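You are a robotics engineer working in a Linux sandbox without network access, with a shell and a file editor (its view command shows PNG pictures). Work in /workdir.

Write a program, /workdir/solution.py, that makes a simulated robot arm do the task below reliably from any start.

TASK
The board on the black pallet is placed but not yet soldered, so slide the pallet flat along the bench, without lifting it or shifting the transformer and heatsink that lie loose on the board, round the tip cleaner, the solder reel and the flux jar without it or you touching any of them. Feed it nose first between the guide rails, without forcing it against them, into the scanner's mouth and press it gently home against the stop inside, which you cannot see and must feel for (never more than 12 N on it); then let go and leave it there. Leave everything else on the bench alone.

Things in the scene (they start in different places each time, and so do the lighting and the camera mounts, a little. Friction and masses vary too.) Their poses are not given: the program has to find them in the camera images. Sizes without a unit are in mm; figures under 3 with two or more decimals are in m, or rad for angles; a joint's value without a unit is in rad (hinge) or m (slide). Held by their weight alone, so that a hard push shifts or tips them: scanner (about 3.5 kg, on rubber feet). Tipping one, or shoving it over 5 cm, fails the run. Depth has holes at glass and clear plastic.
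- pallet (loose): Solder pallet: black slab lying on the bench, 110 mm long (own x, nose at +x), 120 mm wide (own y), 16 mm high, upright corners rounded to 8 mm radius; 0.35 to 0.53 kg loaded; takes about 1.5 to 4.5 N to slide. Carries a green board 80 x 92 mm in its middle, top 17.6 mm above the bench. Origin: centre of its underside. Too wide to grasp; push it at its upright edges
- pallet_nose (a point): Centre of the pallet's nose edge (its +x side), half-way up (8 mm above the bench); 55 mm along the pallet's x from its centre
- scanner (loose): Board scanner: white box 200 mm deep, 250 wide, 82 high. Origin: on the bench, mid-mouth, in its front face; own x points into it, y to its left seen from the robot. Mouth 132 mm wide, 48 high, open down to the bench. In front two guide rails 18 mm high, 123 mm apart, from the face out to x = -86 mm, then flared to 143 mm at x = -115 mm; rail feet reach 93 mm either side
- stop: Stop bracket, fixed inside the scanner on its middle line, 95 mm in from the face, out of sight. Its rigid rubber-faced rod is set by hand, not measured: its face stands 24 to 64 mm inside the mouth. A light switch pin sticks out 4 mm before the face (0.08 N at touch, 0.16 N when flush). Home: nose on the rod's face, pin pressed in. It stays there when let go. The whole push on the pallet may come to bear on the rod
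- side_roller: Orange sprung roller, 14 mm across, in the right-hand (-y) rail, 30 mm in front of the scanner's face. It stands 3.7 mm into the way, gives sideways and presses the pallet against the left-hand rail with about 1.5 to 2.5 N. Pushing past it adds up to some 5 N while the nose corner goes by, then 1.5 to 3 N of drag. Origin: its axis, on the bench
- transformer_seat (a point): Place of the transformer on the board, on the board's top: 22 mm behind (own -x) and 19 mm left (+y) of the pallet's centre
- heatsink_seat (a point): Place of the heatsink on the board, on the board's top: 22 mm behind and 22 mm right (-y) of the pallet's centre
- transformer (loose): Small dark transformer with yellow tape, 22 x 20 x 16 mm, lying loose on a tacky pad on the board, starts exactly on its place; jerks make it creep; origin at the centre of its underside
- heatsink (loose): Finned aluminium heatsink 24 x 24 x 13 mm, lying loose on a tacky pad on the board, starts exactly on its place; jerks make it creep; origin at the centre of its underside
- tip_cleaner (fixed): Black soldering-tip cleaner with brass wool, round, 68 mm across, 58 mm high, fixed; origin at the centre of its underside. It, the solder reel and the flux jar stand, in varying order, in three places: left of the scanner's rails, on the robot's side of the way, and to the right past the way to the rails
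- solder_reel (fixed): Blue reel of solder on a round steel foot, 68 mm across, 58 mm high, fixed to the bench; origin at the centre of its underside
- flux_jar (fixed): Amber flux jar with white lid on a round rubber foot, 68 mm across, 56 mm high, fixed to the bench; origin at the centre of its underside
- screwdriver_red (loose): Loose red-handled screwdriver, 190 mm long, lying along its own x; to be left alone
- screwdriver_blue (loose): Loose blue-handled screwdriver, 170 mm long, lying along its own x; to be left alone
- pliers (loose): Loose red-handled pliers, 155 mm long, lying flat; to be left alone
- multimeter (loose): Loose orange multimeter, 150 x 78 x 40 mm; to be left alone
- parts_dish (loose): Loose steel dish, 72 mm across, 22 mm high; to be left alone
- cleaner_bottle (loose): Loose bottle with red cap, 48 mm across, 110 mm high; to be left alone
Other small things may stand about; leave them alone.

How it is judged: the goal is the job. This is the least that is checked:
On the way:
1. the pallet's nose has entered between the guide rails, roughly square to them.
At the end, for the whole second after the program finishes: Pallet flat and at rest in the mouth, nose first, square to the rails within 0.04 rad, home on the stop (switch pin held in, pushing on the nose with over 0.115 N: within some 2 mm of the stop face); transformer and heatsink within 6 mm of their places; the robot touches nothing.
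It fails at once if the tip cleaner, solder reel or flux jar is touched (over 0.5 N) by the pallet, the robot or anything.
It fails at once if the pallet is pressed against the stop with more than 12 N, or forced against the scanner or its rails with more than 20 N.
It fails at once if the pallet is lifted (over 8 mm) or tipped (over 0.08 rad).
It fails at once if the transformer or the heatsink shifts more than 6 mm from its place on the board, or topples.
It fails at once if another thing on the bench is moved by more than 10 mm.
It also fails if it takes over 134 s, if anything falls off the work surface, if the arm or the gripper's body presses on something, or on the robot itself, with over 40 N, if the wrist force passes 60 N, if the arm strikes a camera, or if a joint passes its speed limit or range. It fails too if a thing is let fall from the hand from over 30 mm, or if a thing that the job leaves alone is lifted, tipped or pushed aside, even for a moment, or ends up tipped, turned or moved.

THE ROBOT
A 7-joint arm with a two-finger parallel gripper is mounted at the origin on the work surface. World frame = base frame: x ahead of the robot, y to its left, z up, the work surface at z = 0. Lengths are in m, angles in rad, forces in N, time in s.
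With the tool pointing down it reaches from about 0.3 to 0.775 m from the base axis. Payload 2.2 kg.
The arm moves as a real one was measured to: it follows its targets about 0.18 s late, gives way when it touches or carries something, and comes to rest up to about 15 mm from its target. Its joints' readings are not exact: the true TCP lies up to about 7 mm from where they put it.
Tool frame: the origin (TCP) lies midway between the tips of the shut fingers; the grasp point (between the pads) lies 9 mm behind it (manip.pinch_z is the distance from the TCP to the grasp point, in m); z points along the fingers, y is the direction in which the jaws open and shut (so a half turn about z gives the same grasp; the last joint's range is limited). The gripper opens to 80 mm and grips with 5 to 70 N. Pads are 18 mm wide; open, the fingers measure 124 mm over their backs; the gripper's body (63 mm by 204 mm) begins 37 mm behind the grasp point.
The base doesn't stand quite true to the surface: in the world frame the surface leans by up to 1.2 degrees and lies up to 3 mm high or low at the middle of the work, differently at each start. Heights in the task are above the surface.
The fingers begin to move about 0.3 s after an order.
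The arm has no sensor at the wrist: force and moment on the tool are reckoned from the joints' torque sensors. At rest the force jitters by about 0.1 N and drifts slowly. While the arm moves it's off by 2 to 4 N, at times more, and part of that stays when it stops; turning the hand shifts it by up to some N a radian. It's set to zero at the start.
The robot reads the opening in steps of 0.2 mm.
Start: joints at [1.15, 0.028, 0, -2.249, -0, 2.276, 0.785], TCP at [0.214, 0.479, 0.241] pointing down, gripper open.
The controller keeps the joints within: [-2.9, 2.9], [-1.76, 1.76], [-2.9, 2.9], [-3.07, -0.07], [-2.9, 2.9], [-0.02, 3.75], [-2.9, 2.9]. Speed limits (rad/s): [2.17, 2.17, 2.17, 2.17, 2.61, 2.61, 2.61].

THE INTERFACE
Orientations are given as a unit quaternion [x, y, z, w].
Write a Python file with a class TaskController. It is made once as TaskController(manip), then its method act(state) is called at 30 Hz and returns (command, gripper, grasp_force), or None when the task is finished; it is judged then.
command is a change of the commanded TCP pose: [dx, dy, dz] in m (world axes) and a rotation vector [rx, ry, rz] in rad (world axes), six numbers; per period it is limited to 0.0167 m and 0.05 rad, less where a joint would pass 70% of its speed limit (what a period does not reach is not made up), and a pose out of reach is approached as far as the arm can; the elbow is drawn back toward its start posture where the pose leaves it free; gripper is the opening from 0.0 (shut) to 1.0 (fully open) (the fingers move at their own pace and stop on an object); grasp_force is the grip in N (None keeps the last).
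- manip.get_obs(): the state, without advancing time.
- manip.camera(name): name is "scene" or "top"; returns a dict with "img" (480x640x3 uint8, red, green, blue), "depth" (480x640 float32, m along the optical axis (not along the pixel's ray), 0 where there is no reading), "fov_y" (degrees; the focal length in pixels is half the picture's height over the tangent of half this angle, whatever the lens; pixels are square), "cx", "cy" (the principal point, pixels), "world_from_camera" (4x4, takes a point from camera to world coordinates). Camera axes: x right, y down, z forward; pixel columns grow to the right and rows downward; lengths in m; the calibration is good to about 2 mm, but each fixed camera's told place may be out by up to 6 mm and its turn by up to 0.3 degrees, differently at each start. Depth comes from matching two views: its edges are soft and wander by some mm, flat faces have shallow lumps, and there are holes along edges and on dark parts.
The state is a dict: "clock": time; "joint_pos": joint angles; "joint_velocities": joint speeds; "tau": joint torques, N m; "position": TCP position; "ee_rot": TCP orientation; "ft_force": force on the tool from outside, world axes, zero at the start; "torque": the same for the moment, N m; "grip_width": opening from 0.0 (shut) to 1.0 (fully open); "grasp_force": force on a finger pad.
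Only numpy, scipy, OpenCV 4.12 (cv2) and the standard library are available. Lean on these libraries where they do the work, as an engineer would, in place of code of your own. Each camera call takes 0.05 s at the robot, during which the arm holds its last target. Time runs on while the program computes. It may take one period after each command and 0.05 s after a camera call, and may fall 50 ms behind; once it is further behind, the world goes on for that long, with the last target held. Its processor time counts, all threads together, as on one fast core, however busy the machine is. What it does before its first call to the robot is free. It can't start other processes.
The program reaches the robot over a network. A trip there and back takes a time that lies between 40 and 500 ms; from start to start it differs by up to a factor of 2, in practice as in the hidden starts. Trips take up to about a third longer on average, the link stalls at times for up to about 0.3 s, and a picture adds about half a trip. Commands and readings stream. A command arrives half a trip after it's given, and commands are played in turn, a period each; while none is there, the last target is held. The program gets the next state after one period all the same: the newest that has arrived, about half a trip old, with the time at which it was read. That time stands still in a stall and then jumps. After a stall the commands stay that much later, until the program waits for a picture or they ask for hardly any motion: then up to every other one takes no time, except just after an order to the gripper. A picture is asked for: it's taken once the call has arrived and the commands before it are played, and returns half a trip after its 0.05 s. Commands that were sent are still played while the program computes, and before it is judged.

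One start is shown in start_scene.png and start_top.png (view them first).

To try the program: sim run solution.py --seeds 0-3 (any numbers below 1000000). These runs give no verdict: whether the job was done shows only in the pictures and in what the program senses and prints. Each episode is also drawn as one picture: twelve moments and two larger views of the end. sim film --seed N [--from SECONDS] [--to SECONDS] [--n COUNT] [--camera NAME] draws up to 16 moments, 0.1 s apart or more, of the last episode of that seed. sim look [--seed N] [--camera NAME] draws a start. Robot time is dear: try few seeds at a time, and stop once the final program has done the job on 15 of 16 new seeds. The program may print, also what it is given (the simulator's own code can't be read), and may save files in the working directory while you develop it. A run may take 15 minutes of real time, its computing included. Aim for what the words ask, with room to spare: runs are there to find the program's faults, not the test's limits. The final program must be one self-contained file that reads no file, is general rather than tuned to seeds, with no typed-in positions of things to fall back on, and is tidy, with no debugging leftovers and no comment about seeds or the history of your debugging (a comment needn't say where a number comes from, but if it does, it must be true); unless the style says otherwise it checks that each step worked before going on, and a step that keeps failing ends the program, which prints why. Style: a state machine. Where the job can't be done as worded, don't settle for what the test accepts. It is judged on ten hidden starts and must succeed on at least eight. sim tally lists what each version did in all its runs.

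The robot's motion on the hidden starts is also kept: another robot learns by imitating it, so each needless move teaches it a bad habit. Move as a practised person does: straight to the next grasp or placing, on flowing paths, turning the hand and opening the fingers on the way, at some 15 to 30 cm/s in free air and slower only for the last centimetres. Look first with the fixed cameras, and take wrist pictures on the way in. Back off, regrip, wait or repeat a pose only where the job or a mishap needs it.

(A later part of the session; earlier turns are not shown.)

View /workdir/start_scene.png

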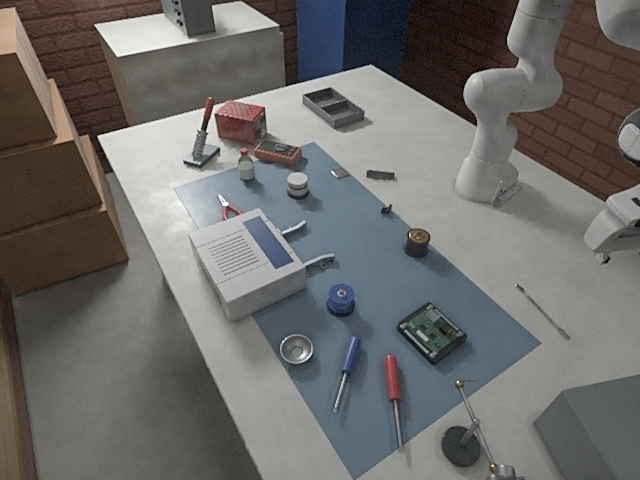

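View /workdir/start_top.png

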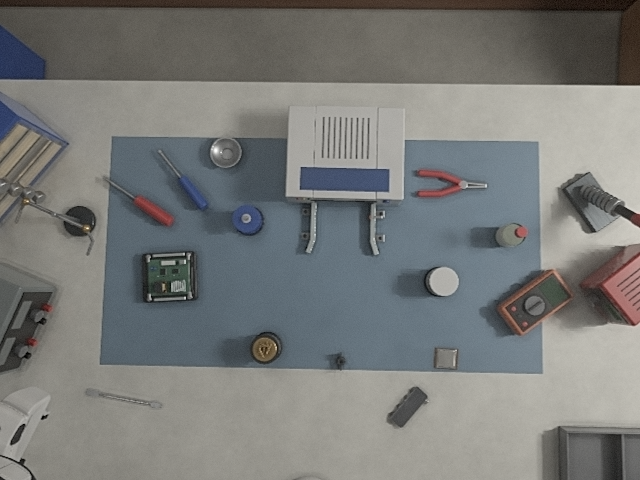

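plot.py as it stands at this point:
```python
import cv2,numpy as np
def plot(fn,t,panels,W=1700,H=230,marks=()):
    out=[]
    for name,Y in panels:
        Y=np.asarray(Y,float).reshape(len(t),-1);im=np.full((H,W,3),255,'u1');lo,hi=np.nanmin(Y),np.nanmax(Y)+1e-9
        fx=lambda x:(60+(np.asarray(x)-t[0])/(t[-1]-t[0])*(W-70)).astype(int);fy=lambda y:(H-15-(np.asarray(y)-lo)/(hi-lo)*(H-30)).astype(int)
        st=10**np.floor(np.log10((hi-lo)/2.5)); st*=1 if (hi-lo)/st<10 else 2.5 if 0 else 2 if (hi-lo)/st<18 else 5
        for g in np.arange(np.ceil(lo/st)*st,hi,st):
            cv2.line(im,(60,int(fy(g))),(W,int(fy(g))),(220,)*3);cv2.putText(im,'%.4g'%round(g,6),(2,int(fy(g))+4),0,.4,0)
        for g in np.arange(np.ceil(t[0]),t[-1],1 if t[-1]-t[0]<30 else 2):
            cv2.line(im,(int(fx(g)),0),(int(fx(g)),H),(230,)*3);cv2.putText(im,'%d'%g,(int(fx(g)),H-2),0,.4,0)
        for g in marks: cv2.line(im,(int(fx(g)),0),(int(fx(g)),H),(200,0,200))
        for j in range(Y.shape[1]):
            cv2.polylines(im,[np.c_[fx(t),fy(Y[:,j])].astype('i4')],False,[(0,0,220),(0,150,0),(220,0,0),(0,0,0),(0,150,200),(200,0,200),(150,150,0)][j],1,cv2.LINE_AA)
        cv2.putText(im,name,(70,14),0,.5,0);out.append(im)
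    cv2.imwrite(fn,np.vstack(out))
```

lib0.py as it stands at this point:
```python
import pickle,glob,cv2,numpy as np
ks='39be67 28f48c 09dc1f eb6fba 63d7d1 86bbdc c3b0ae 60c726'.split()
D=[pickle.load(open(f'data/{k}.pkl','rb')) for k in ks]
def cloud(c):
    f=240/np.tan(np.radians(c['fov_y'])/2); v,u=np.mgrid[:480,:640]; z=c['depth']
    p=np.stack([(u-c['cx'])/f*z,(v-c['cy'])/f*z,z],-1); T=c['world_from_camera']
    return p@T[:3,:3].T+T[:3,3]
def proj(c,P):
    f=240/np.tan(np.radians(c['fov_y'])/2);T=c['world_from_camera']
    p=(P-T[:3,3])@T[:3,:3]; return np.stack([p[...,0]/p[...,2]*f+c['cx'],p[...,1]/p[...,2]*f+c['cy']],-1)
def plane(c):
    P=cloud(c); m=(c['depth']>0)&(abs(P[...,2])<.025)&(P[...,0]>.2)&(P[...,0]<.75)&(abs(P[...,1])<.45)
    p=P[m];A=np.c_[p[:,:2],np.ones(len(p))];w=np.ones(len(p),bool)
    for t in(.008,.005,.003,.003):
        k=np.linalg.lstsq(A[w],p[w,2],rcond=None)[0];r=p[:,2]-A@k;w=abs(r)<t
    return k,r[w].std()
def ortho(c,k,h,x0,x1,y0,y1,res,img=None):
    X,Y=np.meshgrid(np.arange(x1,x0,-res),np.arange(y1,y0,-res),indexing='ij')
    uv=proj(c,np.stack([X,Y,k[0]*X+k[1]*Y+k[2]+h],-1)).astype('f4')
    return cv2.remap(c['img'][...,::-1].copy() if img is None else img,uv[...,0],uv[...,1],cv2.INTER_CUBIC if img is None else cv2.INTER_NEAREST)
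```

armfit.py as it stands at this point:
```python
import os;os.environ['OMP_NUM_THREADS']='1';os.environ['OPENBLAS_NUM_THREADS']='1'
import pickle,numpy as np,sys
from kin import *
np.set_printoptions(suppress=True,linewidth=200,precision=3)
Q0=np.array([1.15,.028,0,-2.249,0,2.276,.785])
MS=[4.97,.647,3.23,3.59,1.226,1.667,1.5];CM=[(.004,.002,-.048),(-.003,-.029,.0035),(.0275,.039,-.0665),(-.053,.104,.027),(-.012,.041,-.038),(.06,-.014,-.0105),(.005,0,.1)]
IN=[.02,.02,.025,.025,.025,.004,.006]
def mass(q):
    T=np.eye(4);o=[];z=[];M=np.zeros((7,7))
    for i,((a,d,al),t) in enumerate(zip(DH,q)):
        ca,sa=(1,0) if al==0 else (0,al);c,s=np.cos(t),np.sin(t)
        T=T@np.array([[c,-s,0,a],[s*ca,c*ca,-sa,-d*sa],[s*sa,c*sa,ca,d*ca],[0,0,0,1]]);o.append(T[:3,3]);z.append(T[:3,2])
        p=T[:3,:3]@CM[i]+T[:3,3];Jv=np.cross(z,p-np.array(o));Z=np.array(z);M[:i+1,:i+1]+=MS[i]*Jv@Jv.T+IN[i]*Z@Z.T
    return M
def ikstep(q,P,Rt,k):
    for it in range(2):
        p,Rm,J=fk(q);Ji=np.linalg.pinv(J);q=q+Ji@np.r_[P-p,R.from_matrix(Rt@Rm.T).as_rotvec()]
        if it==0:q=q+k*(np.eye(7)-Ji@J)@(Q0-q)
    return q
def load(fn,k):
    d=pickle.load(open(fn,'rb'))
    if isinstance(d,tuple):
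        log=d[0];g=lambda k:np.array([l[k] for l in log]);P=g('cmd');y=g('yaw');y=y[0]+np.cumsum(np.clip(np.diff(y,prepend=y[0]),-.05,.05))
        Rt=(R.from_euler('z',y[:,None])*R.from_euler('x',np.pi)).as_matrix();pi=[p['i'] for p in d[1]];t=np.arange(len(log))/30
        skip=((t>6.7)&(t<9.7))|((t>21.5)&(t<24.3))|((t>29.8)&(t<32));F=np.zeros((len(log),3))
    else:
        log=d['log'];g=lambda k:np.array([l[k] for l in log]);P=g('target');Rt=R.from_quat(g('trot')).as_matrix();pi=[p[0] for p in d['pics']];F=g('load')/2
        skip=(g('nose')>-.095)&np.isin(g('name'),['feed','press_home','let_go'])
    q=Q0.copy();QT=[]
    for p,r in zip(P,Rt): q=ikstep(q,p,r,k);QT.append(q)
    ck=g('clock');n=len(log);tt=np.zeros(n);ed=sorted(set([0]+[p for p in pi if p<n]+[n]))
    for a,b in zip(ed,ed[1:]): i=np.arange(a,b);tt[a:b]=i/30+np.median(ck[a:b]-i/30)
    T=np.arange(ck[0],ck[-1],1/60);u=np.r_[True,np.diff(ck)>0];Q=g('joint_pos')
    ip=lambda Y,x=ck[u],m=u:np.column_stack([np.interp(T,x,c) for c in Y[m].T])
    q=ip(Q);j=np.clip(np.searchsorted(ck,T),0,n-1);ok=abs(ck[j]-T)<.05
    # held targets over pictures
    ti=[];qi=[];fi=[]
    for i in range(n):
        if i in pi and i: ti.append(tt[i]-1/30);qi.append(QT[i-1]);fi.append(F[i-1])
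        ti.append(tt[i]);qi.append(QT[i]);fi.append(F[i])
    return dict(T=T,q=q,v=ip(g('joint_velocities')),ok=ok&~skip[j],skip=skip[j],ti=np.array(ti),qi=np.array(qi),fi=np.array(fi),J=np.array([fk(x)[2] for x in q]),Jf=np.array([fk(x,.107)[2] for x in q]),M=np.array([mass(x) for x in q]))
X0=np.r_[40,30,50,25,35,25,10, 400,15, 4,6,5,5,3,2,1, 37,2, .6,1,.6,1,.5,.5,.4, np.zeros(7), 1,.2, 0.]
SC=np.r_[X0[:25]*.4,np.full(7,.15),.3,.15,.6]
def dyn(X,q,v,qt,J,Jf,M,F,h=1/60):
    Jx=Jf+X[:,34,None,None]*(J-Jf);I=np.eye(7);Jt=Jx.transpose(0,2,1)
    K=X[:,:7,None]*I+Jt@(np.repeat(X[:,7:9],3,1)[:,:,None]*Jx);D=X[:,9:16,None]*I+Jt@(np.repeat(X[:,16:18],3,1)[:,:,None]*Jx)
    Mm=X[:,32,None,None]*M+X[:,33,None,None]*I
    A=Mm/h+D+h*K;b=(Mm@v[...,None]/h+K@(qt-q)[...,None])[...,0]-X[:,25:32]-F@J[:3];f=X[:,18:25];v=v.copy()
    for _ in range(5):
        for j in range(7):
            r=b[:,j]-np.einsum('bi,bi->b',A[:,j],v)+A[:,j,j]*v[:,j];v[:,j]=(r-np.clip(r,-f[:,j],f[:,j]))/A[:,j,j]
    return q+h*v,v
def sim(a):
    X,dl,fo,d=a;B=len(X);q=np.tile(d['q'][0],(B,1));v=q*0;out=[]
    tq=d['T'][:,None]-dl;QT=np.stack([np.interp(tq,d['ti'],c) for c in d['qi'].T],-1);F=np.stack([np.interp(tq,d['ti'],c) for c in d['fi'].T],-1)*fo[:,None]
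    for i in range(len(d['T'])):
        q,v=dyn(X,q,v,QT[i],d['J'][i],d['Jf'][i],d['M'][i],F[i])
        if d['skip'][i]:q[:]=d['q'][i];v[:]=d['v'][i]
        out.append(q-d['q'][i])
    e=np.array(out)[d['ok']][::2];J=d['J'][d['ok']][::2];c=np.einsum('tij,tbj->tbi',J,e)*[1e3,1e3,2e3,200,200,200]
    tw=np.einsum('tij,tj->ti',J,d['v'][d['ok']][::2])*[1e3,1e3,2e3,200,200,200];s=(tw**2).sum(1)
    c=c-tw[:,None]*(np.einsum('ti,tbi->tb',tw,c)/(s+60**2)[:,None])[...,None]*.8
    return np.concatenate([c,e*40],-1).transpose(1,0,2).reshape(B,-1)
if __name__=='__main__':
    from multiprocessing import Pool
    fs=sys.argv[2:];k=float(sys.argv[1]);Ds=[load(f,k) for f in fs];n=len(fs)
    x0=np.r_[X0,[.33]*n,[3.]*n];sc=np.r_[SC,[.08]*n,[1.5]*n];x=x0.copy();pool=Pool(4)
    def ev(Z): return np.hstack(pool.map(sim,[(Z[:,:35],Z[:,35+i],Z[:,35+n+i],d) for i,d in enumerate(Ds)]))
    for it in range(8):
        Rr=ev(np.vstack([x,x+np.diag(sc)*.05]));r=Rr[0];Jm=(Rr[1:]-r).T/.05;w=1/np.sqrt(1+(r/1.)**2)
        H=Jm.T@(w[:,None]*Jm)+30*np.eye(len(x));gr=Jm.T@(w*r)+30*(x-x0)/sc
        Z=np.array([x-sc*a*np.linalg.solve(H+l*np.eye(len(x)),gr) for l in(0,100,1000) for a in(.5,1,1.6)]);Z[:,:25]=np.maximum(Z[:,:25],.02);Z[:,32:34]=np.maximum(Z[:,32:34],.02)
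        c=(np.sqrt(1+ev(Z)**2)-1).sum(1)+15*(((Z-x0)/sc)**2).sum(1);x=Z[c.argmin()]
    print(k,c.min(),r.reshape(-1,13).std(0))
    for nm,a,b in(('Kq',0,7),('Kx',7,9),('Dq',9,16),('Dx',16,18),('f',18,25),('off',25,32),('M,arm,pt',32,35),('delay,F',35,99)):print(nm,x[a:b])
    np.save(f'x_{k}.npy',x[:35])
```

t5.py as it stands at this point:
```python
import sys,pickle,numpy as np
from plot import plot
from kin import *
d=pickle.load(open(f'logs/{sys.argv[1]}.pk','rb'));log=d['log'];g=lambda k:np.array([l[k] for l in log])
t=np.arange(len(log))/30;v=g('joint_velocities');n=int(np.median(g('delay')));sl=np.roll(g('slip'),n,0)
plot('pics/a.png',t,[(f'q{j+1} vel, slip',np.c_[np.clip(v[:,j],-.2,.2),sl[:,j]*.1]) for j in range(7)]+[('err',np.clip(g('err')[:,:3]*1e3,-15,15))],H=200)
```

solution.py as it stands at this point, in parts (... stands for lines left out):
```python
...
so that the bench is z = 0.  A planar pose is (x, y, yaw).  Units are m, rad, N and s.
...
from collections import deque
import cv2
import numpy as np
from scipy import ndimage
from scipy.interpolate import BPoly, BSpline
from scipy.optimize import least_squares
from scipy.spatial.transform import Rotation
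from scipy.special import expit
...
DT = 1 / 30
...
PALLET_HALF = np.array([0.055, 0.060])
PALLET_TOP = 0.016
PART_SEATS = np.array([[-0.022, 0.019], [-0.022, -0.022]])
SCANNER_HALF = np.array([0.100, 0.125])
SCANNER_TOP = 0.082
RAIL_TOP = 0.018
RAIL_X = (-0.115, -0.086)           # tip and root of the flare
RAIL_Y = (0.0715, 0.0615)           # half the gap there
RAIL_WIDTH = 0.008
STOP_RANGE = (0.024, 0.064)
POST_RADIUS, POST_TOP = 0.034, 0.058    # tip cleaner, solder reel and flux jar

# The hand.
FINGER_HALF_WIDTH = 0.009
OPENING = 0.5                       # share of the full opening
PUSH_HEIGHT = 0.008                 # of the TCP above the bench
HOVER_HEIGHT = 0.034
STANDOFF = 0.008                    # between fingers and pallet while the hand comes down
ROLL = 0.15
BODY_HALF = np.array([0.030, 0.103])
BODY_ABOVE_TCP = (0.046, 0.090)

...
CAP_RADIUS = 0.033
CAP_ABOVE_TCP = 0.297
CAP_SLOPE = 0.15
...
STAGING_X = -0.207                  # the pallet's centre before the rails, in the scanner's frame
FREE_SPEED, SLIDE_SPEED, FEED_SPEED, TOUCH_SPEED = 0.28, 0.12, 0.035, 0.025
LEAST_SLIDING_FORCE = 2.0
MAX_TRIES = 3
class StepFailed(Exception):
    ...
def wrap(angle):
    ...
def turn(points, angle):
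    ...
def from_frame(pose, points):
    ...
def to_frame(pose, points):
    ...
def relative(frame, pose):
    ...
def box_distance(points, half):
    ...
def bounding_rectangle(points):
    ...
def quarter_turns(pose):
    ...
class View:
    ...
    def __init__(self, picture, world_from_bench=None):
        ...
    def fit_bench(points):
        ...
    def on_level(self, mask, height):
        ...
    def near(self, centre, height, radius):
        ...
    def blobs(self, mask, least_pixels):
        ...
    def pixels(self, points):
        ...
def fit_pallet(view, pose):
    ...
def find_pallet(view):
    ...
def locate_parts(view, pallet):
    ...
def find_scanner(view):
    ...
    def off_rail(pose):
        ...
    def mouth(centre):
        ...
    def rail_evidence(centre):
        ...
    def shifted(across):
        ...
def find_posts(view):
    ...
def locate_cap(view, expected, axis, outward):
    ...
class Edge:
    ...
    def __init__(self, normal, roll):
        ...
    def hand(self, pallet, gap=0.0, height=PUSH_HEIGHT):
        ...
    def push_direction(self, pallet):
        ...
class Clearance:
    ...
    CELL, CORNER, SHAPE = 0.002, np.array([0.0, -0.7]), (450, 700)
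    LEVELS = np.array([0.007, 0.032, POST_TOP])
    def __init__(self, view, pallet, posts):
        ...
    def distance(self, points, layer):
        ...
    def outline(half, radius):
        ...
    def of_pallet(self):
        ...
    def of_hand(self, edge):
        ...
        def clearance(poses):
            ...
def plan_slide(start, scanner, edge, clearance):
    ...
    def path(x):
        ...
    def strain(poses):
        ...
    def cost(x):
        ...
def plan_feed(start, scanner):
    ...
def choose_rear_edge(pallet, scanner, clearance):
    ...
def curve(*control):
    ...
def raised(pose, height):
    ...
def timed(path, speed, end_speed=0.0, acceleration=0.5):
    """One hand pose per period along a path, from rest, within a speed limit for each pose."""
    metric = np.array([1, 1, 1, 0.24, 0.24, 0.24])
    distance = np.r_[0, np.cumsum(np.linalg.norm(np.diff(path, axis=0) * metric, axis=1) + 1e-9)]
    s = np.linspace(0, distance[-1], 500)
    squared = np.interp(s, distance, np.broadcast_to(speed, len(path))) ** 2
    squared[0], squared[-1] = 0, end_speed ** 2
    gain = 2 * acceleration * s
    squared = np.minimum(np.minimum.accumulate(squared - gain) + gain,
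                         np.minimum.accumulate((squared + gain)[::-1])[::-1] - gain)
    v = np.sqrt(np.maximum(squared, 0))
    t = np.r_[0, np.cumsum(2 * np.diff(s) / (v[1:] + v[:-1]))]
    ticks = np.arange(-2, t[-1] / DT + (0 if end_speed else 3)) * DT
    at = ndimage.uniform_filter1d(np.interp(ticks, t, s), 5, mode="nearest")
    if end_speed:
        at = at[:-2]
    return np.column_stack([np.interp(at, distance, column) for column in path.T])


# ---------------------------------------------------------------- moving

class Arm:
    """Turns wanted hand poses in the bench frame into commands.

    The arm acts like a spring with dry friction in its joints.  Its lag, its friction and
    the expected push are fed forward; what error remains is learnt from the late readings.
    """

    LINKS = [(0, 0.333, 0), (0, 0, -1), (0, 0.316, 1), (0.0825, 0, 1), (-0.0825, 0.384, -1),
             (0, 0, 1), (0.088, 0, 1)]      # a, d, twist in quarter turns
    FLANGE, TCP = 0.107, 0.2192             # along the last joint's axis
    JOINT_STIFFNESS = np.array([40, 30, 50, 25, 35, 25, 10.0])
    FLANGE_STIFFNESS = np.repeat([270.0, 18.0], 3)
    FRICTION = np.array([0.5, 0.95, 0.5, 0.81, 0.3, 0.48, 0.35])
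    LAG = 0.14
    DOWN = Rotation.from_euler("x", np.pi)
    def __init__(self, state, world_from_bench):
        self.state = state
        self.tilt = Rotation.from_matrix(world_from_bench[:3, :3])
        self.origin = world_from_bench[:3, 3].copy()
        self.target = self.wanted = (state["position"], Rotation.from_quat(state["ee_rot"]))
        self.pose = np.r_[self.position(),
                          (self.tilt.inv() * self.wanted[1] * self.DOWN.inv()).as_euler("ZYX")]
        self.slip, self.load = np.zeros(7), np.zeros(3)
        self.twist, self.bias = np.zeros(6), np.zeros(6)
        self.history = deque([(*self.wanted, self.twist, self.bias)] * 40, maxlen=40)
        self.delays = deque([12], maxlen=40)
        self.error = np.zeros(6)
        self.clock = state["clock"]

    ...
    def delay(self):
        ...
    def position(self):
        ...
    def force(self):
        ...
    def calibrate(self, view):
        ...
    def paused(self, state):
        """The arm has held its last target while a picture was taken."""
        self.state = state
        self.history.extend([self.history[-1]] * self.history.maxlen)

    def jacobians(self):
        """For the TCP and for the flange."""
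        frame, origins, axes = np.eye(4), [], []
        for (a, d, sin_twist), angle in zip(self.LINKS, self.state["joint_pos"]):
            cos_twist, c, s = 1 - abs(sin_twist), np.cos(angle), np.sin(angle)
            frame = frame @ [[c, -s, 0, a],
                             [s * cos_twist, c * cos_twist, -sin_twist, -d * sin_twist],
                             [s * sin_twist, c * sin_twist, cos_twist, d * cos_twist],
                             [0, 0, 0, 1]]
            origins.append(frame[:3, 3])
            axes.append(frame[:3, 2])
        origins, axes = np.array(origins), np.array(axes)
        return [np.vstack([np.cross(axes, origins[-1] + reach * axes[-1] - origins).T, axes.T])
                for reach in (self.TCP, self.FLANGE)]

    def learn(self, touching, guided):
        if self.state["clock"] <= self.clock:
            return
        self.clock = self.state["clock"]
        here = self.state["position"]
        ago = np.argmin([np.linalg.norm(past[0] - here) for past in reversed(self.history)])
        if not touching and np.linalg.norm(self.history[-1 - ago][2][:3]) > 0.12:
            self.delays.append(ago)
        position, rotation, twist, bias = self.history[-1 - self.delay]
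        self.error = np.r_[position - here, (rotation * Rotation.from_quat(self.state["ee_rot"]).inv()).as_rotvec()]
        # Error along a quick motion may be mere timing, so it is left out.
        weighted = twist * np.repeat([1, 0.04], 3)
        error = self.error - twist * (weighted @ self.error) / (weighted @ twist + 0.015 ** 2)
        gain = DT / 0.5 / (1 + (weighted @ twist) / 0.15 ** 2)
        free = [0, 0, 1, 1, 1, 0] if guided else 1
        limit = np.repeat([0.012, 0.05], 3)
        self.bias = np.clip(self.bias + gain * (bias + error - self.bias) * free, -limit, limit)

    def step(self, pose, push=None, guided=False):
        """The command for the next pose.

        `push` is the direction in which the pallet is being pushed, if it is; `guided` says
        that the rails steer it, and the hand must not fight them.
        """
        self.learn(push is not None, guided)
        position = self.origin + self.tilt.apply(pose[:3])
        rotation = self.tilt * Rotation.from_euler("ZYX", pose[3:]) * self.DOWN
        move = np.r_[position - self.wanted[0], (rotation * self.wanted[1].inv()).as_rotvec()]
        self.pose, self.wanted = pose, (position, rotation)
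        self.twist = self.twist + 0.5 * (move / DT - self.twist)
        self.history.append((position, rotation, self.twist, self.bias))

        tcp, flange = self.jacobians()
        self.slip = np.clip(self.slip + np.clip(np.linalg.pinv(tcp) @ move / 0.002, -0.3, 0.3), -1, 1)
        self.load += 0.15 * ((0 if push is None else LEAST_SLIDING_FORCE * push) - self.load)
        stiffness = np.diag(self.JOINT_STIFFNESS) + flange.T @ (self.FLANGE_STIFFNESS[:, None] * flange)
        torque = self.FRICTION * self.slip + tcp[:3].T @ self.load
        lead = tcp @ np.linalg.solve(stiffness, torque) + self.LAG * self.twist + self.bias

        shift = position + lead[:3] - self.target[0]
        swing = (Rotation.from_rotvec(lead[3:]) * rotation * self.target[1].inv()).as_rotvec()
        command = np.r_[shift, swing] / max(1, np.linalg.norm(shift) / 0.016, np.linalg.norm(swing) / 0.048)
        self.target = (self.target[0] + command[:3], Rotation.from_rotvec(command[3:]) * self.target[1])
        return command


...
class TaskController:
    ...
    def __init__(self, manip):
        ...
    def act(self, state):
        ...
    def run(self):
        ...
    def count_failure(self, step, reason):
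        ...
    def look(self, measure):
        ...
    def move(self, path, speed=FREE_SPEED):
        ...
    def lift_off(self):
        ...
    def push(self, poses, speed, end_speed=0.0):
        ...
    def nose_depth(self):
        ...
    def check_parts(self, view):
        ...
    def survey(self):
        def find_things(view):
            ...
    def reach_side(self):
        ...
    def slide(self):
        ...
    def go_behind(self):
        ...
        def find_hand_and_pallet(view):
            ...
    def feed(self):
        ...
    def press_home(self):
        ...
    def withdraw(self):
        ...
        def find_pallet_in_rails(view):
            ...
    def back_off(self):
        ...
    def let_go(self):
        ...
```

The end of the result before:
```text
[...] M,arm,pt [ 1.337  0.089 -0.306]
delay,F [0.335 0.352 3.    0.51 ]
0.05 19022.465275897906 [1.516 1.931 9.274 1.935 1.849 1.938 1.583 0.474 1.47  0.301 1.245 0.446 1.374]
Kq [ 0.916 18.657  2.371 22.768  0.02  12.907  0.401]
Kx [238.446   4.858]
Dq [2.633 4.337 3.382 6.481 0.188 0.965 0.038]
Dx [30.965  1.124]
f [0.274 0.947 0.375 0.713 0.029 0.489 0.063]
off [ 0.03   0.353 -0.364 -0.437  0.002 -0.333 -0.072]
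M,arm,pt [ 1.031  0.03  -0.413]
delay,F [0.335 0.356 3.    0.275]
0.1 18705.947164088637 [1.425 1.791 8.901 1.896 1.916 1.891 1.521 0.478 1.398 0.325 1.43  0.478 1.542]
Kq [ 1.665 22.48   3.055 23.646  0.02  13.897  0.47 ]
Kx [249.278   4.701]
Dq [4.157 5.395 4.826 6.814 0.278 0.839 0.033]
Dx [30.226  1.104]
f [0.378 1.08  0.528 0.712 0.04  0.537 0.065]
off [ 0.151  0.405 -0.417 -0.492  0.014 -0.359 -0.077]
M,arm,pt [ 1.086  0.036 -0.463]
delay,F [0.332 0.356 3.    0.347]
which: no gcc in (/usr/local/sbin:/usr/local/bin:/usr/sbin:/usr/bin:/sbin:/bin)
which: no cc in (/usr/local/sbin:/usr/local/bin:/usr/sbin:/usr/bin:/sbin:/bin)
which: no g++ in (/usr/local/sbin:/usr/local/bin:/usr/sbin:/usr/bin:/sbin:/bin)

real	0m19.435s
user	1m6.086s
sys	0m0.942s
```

```bash
cd /workdir; sed -i 's/@(Q0-q)/@((Q0-q)*[0,0,1,0,0,0,0])/' armfit.py
cat >> armfit.py <<'E'
    from plot import plot
    r=r.reshape(-1,13);plot(f'pics/fit_{k}.png',np.arange(len(r))/30,[('xyz',r[:,:3]*[1,1,.5]),('rot',r[:,3:6]/200),('q',r[:,6:]/40)],H=300)
E
time (for k in 0.02 0.033 0.05; do python3 armfit.py $k data/e1_4763.pk logs/476354.pk > fit_$k.txt & done; wait); cat fit_0.0{2,33,5}.txt
```

View /workdir/pics/fit_0.033.png

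```text
0.02 8778.447222033972 [1.014 1.109 3.406 1.02  0.695 1.543 1.481 0.216 1.283 0.137 1.581 0.188 1.446]
Kq [ 5.519 23.404  9.004 18.261  9.478 18.785  4.69 ]
Kx [309.05   13.062]
Dq [3.285 5.282 3.869 4.911 3.117 2.178 0.659]
Dx [37.     2.531]
f [0.361 0.972 0.326 0.947 0.289 0.369 0.318]
off [ 0.504  0.032 -0.367 -0.269  0.353 -0.117 -0.268]
M,arm,pt [ 0.968  0.133 -0.148]
delay,F [0.374 0.367 3.    1.024]
0.033 6048.367990618277 [0.859 0.934 3.286 0.778 0.484 1.465 1.003 0.209 0.854 0.123 1.064 0.17  1.12 ]
Kq [ 9.561 24.744 11.345 17.621 15.992 19.562  6.986]
Kx [305.036  13.169]
Dq [3.632 5.626 2.699 4.803 3.524 2.279 1.046]
Dx [35.423  2.494]
f [0.359 0.971 0.39  0.934 0.391 0.379 0.394]
off [ 0.434 -0.067 -0.223 -0.23   0.323 -0.077 -0.241]
M,arm,pt [ 0.929  0.135 -0.067]
delay,F [0.38  0.369 3.    1.21 ]
0.05 4713.176443500145 [0.719 0.97  3.229 0.566 0.429 1.35  0.823 0.212 0.734 0.123 0.721 0.172 0.961]
Kq [26.627 26.166 21.401 18.872 14.698 20.985  7.487]
Kx [323.694  15.539]
Dq [5.325 5.748 4.061 4.907 2.438 2.272 1.171]
Dx [33.64   2.604]
f [0.363 1.032 0.476 1.002 0.411 0.416 0.451]
off [ 0.28  -0.101 -0.092 -0.243  0.165 -0.061 -0.195]
M,arm,pt [ 0.902  0.109 -0.004]
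delay,F [0.393 0.382 3.    1.524]

real	0m19.551s
user	1m5.656s
sys	0m0.916s
```

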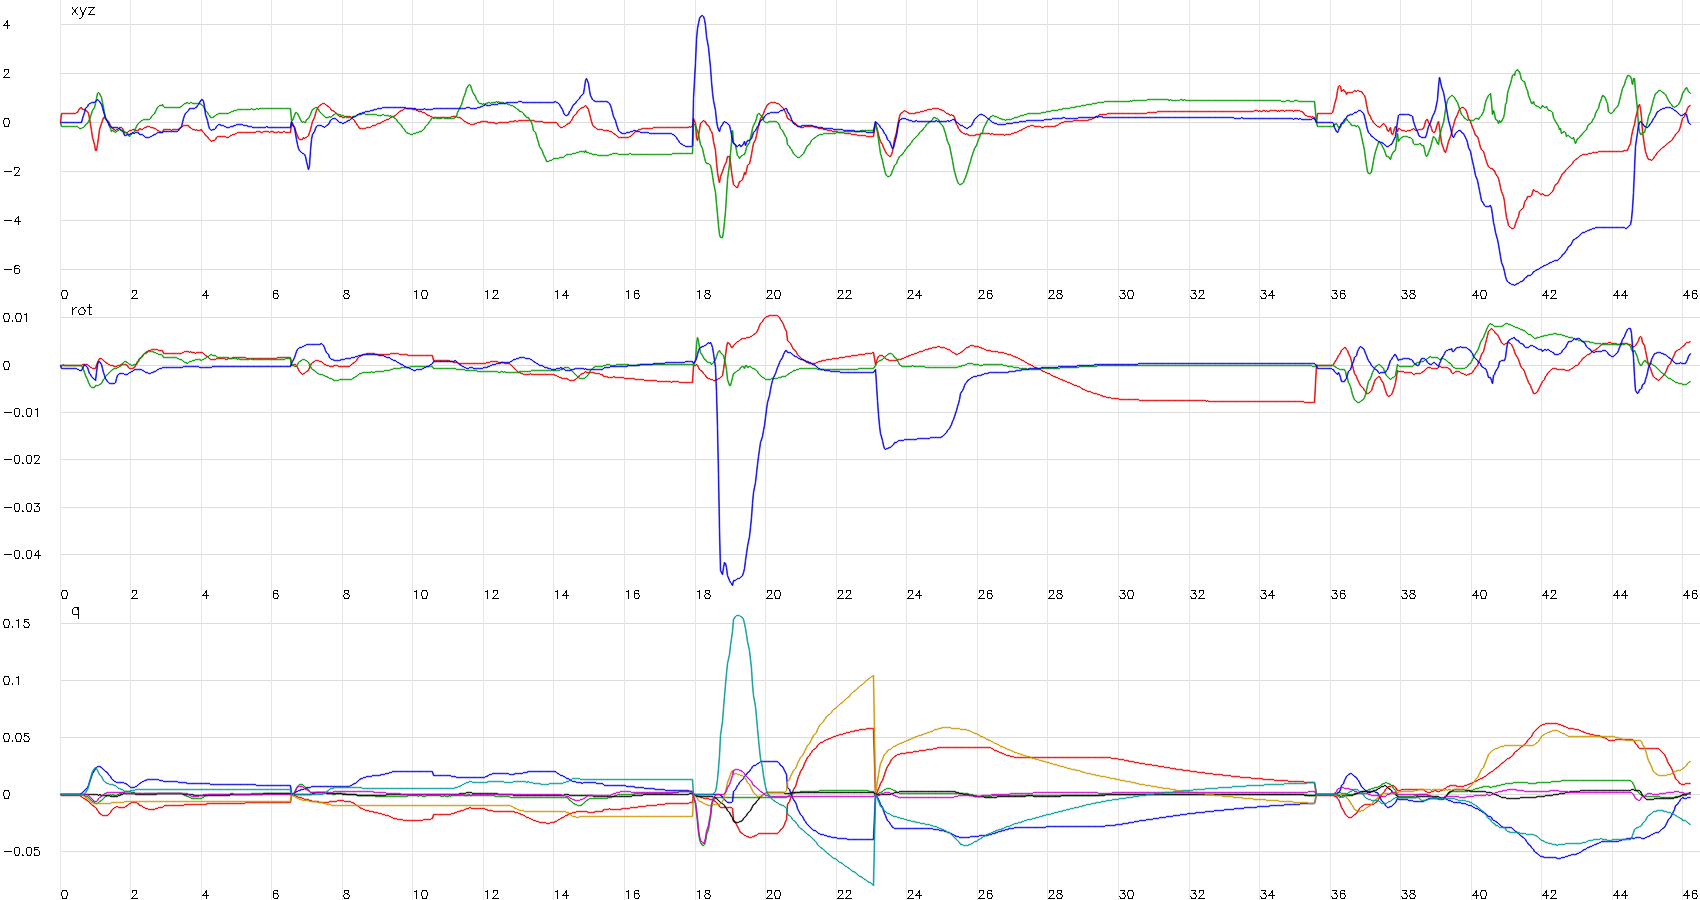

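```bash
cd /workdir; sed -i "s/((t>21.5)&(t<24.3))|((t>29.8)&(t<32))/((t>21.5)\&(t<26.5))|((t>29.8)\&(t<32))/; s/^        skip=(g('nose')/        skip=((g('name')=='slide')\&(np.arange(len(log))>120)\&('476354.pk' in fn))|(np.arange(len(log))>250)\&(np.arange(len(log))<285)\&('476354.pk' in fn)|(g('nose')/" armfit.py; cp logs/476354.pk data/476354.pk
time (for k in 0.05 0.07 0.1; do python3 armfit.py $k data/e1_4763.pk data/476354.pk > fit_$k.txt & done; wait); cat fit_0.{05,07,1}.txt
```

```text
0.05 1409.0967130073482 [0.381 0.652 0.731 0.458 0.211 0.399 0.415 0.076 0.364 0.054 0.496 0.054 0.376]
Kq [16.317 24.258 16.504 20.563 20.018 19.9    7.272]
Kx [345.972  15.137]
Dq [4.395 5.538 2.487 5.247 3.128 2.073 1.103]
Dx [35.569  2.506]
f [0.582 1.079 0.5   1.06  0.489 0.4   0.421]
off [ 0.24  -0.14  -0.121 -0.237  0.155 -0.043 -0.185]
M,arm,pt [ 0.962  0.105 -0.066]
delay,F [0.38  0.385 3.    2.821]
0.07 1188.7946678070869 [0.41  0.53  0.756 0.413 0.226 0.357 0.41  0.071 0.37  0.051 0.362 0.057 0.295]
Kq [19.853 25.612 25.488 21.956 21.075 20.273  7.285]
Kx [379.915  15.758]
Dq [4.633 5.821 3.844 5.304 3.399 1.957 1.125]
Dx [35.851  2.383]
f [0.578 1.154 0.522 1.152 0.515 0.403 0.432]
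off [ 0.003 -0.148  0.093 -0.265 -0.011 -0.043 -0.147]
M,arm,pt [ 0.964  0.086 -0.093]
delay,F [0.393 0.395 3.    2.941]
0.1 1684.6022819740401 [0.441 0.581 0.79  0.524 0.306 0.4   0.575 0.072 0.499 0.057 0.637 0.076 0.518]
Kq [11.478 25.697 24.158 22.666 16.062 19.266  7.069]
Kx [367.008  16.292]
Dq [4.096 6.016 4.163 5.402 3.427 1.871 1.13 ]
Dx [34.617  2.559]
f [0.501 1.146 0.505 1.146 0.399 0.394 0.439]
off [ 0.014 -0.141  0.198 -0.271 -0.114 -0.046 -0.117]
M,arm,pt [ 0.952  0.102 -0.136]
delay,F [0.39  0.392 3.    2.867]

real	0m20.303s
user	1m7.927s
sys	0m0.747s
```

```bash
cd /workdir; cat > t6.py <<'E'
from armfit import *
d=load('data/476354.pk',.065);A=[];b=[]
for M,J in zip(d['M'][::10],d['Jf'][::10]):
    A.append(np.column_stack([(J[:3].T@J[:3]).ravel()]+[np.diag(np.eye(7)[i]).ravel() for i in range(7)]));b.append((M+.09*np.eye(7)).ravel())
x=np.linalg.lstsq(np.vstack(A),np.hstack(b),rcond=None)[0];print(x,np.std(np.vstack(A)@x-np.hstack(b)),np.std(np.hstack(b)))
E
python3 t6.py
cat > ed.py <<'E'
s=open('solution.py').read()
def rep(a,b):
    global s
    assert a in s,a
    s=s.replace(a,b)
a=s.index("    JOINT_STIFFNESS =");b=s.index("    DOWN =")
s=s[:a]+'''    # Fitted to recorded moves: a share in each joint and a share at the flange.
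    STIFFNESS = np.array([25, 26, 25, 22, 21, 20, 7.3]), np.repeat([380, 16], 3)
    DAMPING = np.array([4.6, 5.8, 3.9, 5.3, 3.4, 2.0, 1.1]), np.repeat([36, 2.4], 3)
    INERTIA = np.array([0.3, 0.6, 0.3, 0.3, 0.1, 0.1, 0.1]), np.repeat([5.5, 0], 3)
    FRICTION = np.array([0.58, 1.15, 0.52, 1.15, 0.52, 0.40, 0.43])
    FRICTION_OFFSET = np.array([0, -0.15, 0, -0.26, 0, -0.04, -0.15])
    ELBOW_RETURN = 0.065                    # share of the third joint's angle per period
'''+s[b:]
rep('''    The arm acts like a spring with dry friction in its joints.  Its lag, its friction and
    the expected push are fed forward; what error remains is learnt from the late readings.''','''    The arm acts like a damped spring with dry friction in its joints.  The stretch that the
    motion and the push need is fed forward; what error remains is learnt from the late readings.''')
rep('''        self.slip, self.load = np.zeros(7), np.zeros(3)
''','''        self.joints = np.array(state["joint_pos"])
        self.speeds, self.accelerations = np.zeros(7), np.zeros(7)
        self.slip, self.load = np.zeros(7), np.zeros(3)
''')
rep('zip(self.LINKS, self.state["joint_pos"])','zip(self.LINKS, self.joints)')
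rep('''        self.state = state
        self.history.extend''','''        self.state = state
        self.joints = np.array(state["joint_pos"])
        self.history.extend''')
a=s.index("        self.twist = self.twist + 0.5");b=s.index("        shift = position + lead")
s=s[:a]+'''        self.twist = move / DT
        self.history.append((position, rotation, self.twist, self.bias))
        self.load += 0.15 * ((0 if push is None else LEAST_SLIDING_FORCE * push) - self.load)
        lead = self.stretch(move) + self.bias

'''+s[b:]
rep('''    def learn(self''','''    def stretch(self, move):
        """How far the target must lead the hand for it to make this move."""
        tcp, flange = self.jacobians()
        elbow = -self.ELBOW_RETURN * self.joints * np.eye(7)[2]
        change = elbow + np.linalg.pinv(tcp) @ (move - tcp @ elbow)
        self.joints = self.joints + change
        self.accelerations += 0.4 * ((change / DT - self.speeds) / DT - self.accelerations)
        self.speeds = change / DT
        self.slip = np.clip(self.slip + np.clip(change / 0.001, -0.4, 0.4), -1, 1)
        stiffness, damping, inertia = (np.diag(joint) + flange.T @ (end[:, None] * flange)
                                       for joint, end in (self.STIFFNESS, self.DAMPING, self.INERTIA))
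        torque = (inertia @ self.accelerations + damping @ self.speeds + self.FRICTION * self.slip
                  + self.FRICTION_OFFSET + tcp[:3].T @ self.load)
        return tcp @ np.linalg.solve(stiffness, torque)

    def learn(self''')
rep("PUSH_HEIGHT = 0.008 ","PUSH_HEIGHT = 0.0065")
open('solution.py','w').write(s)
E
python3 ed.py
cat > off.py <<'E'
from armfit import *
import solution as S,glob
from lib0 import D
C=[d['top'] for d in D]+[pickle.load(open(f,'rb')) for f in sorted(glob.glob('first/*'))]
X=np.load('x_0.07.npy')[None]
def run(ci,delay=12,slide=3.,drag=2.,stop=.05,plotit=False):
    class W:
        q=Q0[None].copy();v=q*0;qt=Q0.copy();t=0;queue=[];states=[];peak=0;fn=0;far=-1
        def tick(s,cmd=None):
            if cmd is not None:
                s.P=s.P+cmd[:3];s.Rt=R.from_rotvec(cmd[3:]).as_matrix()@s.Rt;old=s.qt;s.qt=ikstep(s.qt,s.P,s.Rt,.07)
            else: old=s.qt
            for a in(.25,.5,.75,1):
                p,Rm,J=fk(s.q[0]);F=np.zeros(3)
                if c.arm:
                    F=c.arm.load/S.LEAST_SLIDING_FORCE*slide
                    if c.edge.normal[0] if hasattr(c,'edge') else 0:
                        nose=S.to_frame(c.scanner,c.arm.tilt.inv().apply(p-c.arm.origin)[:2])[0]+.119;ah=c.edge.push_direction(c.scanner);vv=(J@s.v[0])[:3]@ah
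                        s.far=max(s.far,nose) if p[2]<.025 else s.far;s.fn=0
                        if nose>=s.far-1e-4 and nose>-.152 and p[2]<.025:s.fn=slide+drag*(nose>-.03)+4*np.exp(-((nose+.028)/.004)**2)
                        if nose>stop: s.fn=max(s.fn,0)+(nose-stop)*2e4;s.peak=max(s.peak,s.fn)
                        F=ah*s.fn
                s.q,s.v=dyn(X,s.q,s.v,old+a*(s.qt-old),J,fk(s.q[0],.107)[2],mass(s.q[0]),F[None],1/120)
            s.t+=1/30;p,Rm,J=fk(s.q[0]);s.states.append(dict(clock=s.t,position=p,ee_rot=R.from_matrix(Rm).as_quat(),joint_pos=s.q[0].copy(),joint_velocities=s.v[0].copy(),ft_force=-F))
        def get_obs(s):return s.states[-1]
        def camera(s,n):
            for i in range(delay+5):s.tick()
            return C[ci]
    w=W();w.P,w.Rt,_=fk(Q0);c=S.TaskController(w);w.tick();log=[]
    S.Arm.calibrate=lambda s,v:None;c.check_parts=lambda v:None
    fp=S.fit_pallet;S.fit_pallet=lambda v,p:p if c.arm else fp(v,p);hist=[w.states[-1]]*delay
    while True:
        n=len(w.states);o=c.act(hist[-delay])
        if len(w.states)>n:hist+=[w.states[-1]]*delay
        if o is None:break
        w.tick(o[0]);st=w.states[-1];hist.append(st);a=c.arm
        log.append((c.commands.gi_frame.f_locals['state'].__name__,a.pose[2],np.r_[a.wanted[0]-st['position'],(a.wanted[1]*R.from_quat(st['ee_rot']).inv()).as_rotvec()],a.bias,w.fn,fk(w.q[0])[2][:3]@w.v[0],o[0]))
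    S.fit_pallet=fp;n,z,e,b,fn,v,cm=[np.array(x) for x in zip(*log)];m=(n=='slide')&(z<.008);m2=(n=='feed')&(z<.008)
    print(ci,delay,'T %.1f'%w.t,'slide max',abs(e[m]).max(0)*1e3,'end',e[m][-1,:2]*1e3,'feed',abs(e[m2]).max(0)[1:]*1e3,'peak %.1f'%w.peak,'dl',c.arm.delay)
    if plotit:
        from plot import plot
        t=np.arange(len(n))/30;plot('pics/a.png',t,[('z',np.clip(z,0,.05)),('e',e[:,:3]*1e3),('rot',e[:,3:]),('bias',b*[1e3,1e3,1e3,200,200,200]),('fn',fn),('v',v),('cmd',cm[:,:3]*30)],marks=t[1:][n[1:]!=n[:-1]])
if __name__=='__main__':
    run(0,plotit=True);run(1,18,4.5,3);run(16,6,1.5,1.5);run(29,18,2,2,.024)
E
time python3 off.py
```

View /workdir/pics/a.png

```text
[ 4.33   0.542  0.707  0.07  -0.099  0.129  0.051  0.096] 0.06276085148344147 0.6048143292387381
Stopped in reach_side: no clear way for the pallet and the hand to the rails.
Traceback (most recent call last):
  File "/workdir/off.py", line 44, in <module>
    run(0,plotit=True);run(1,18,4.5,3);run(16,6,1.5,1.5);run(29,18,2,2,.024)
    ~~~^^^^^^^^^^^^^^^
  File "/workdir/off.py", line 39, in run
    print(ci,delay,'T %.1f'%w.t,'slide max',abs(e[m]).max(0)*1e3,'end',e[m][-1,:2]*1e3,'feed',abs(e[m2]).max(0)[1:]*1e3,'peak %.1f'%w.peak,'dl',c.arm.delay)
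                                            ~~~~~~~~~~~~~^^^
ValueError: zero-size array to reduction operation maximum which has no identity

real	0m0.878s
user	0m0.637s
sys	0m0.148s
```

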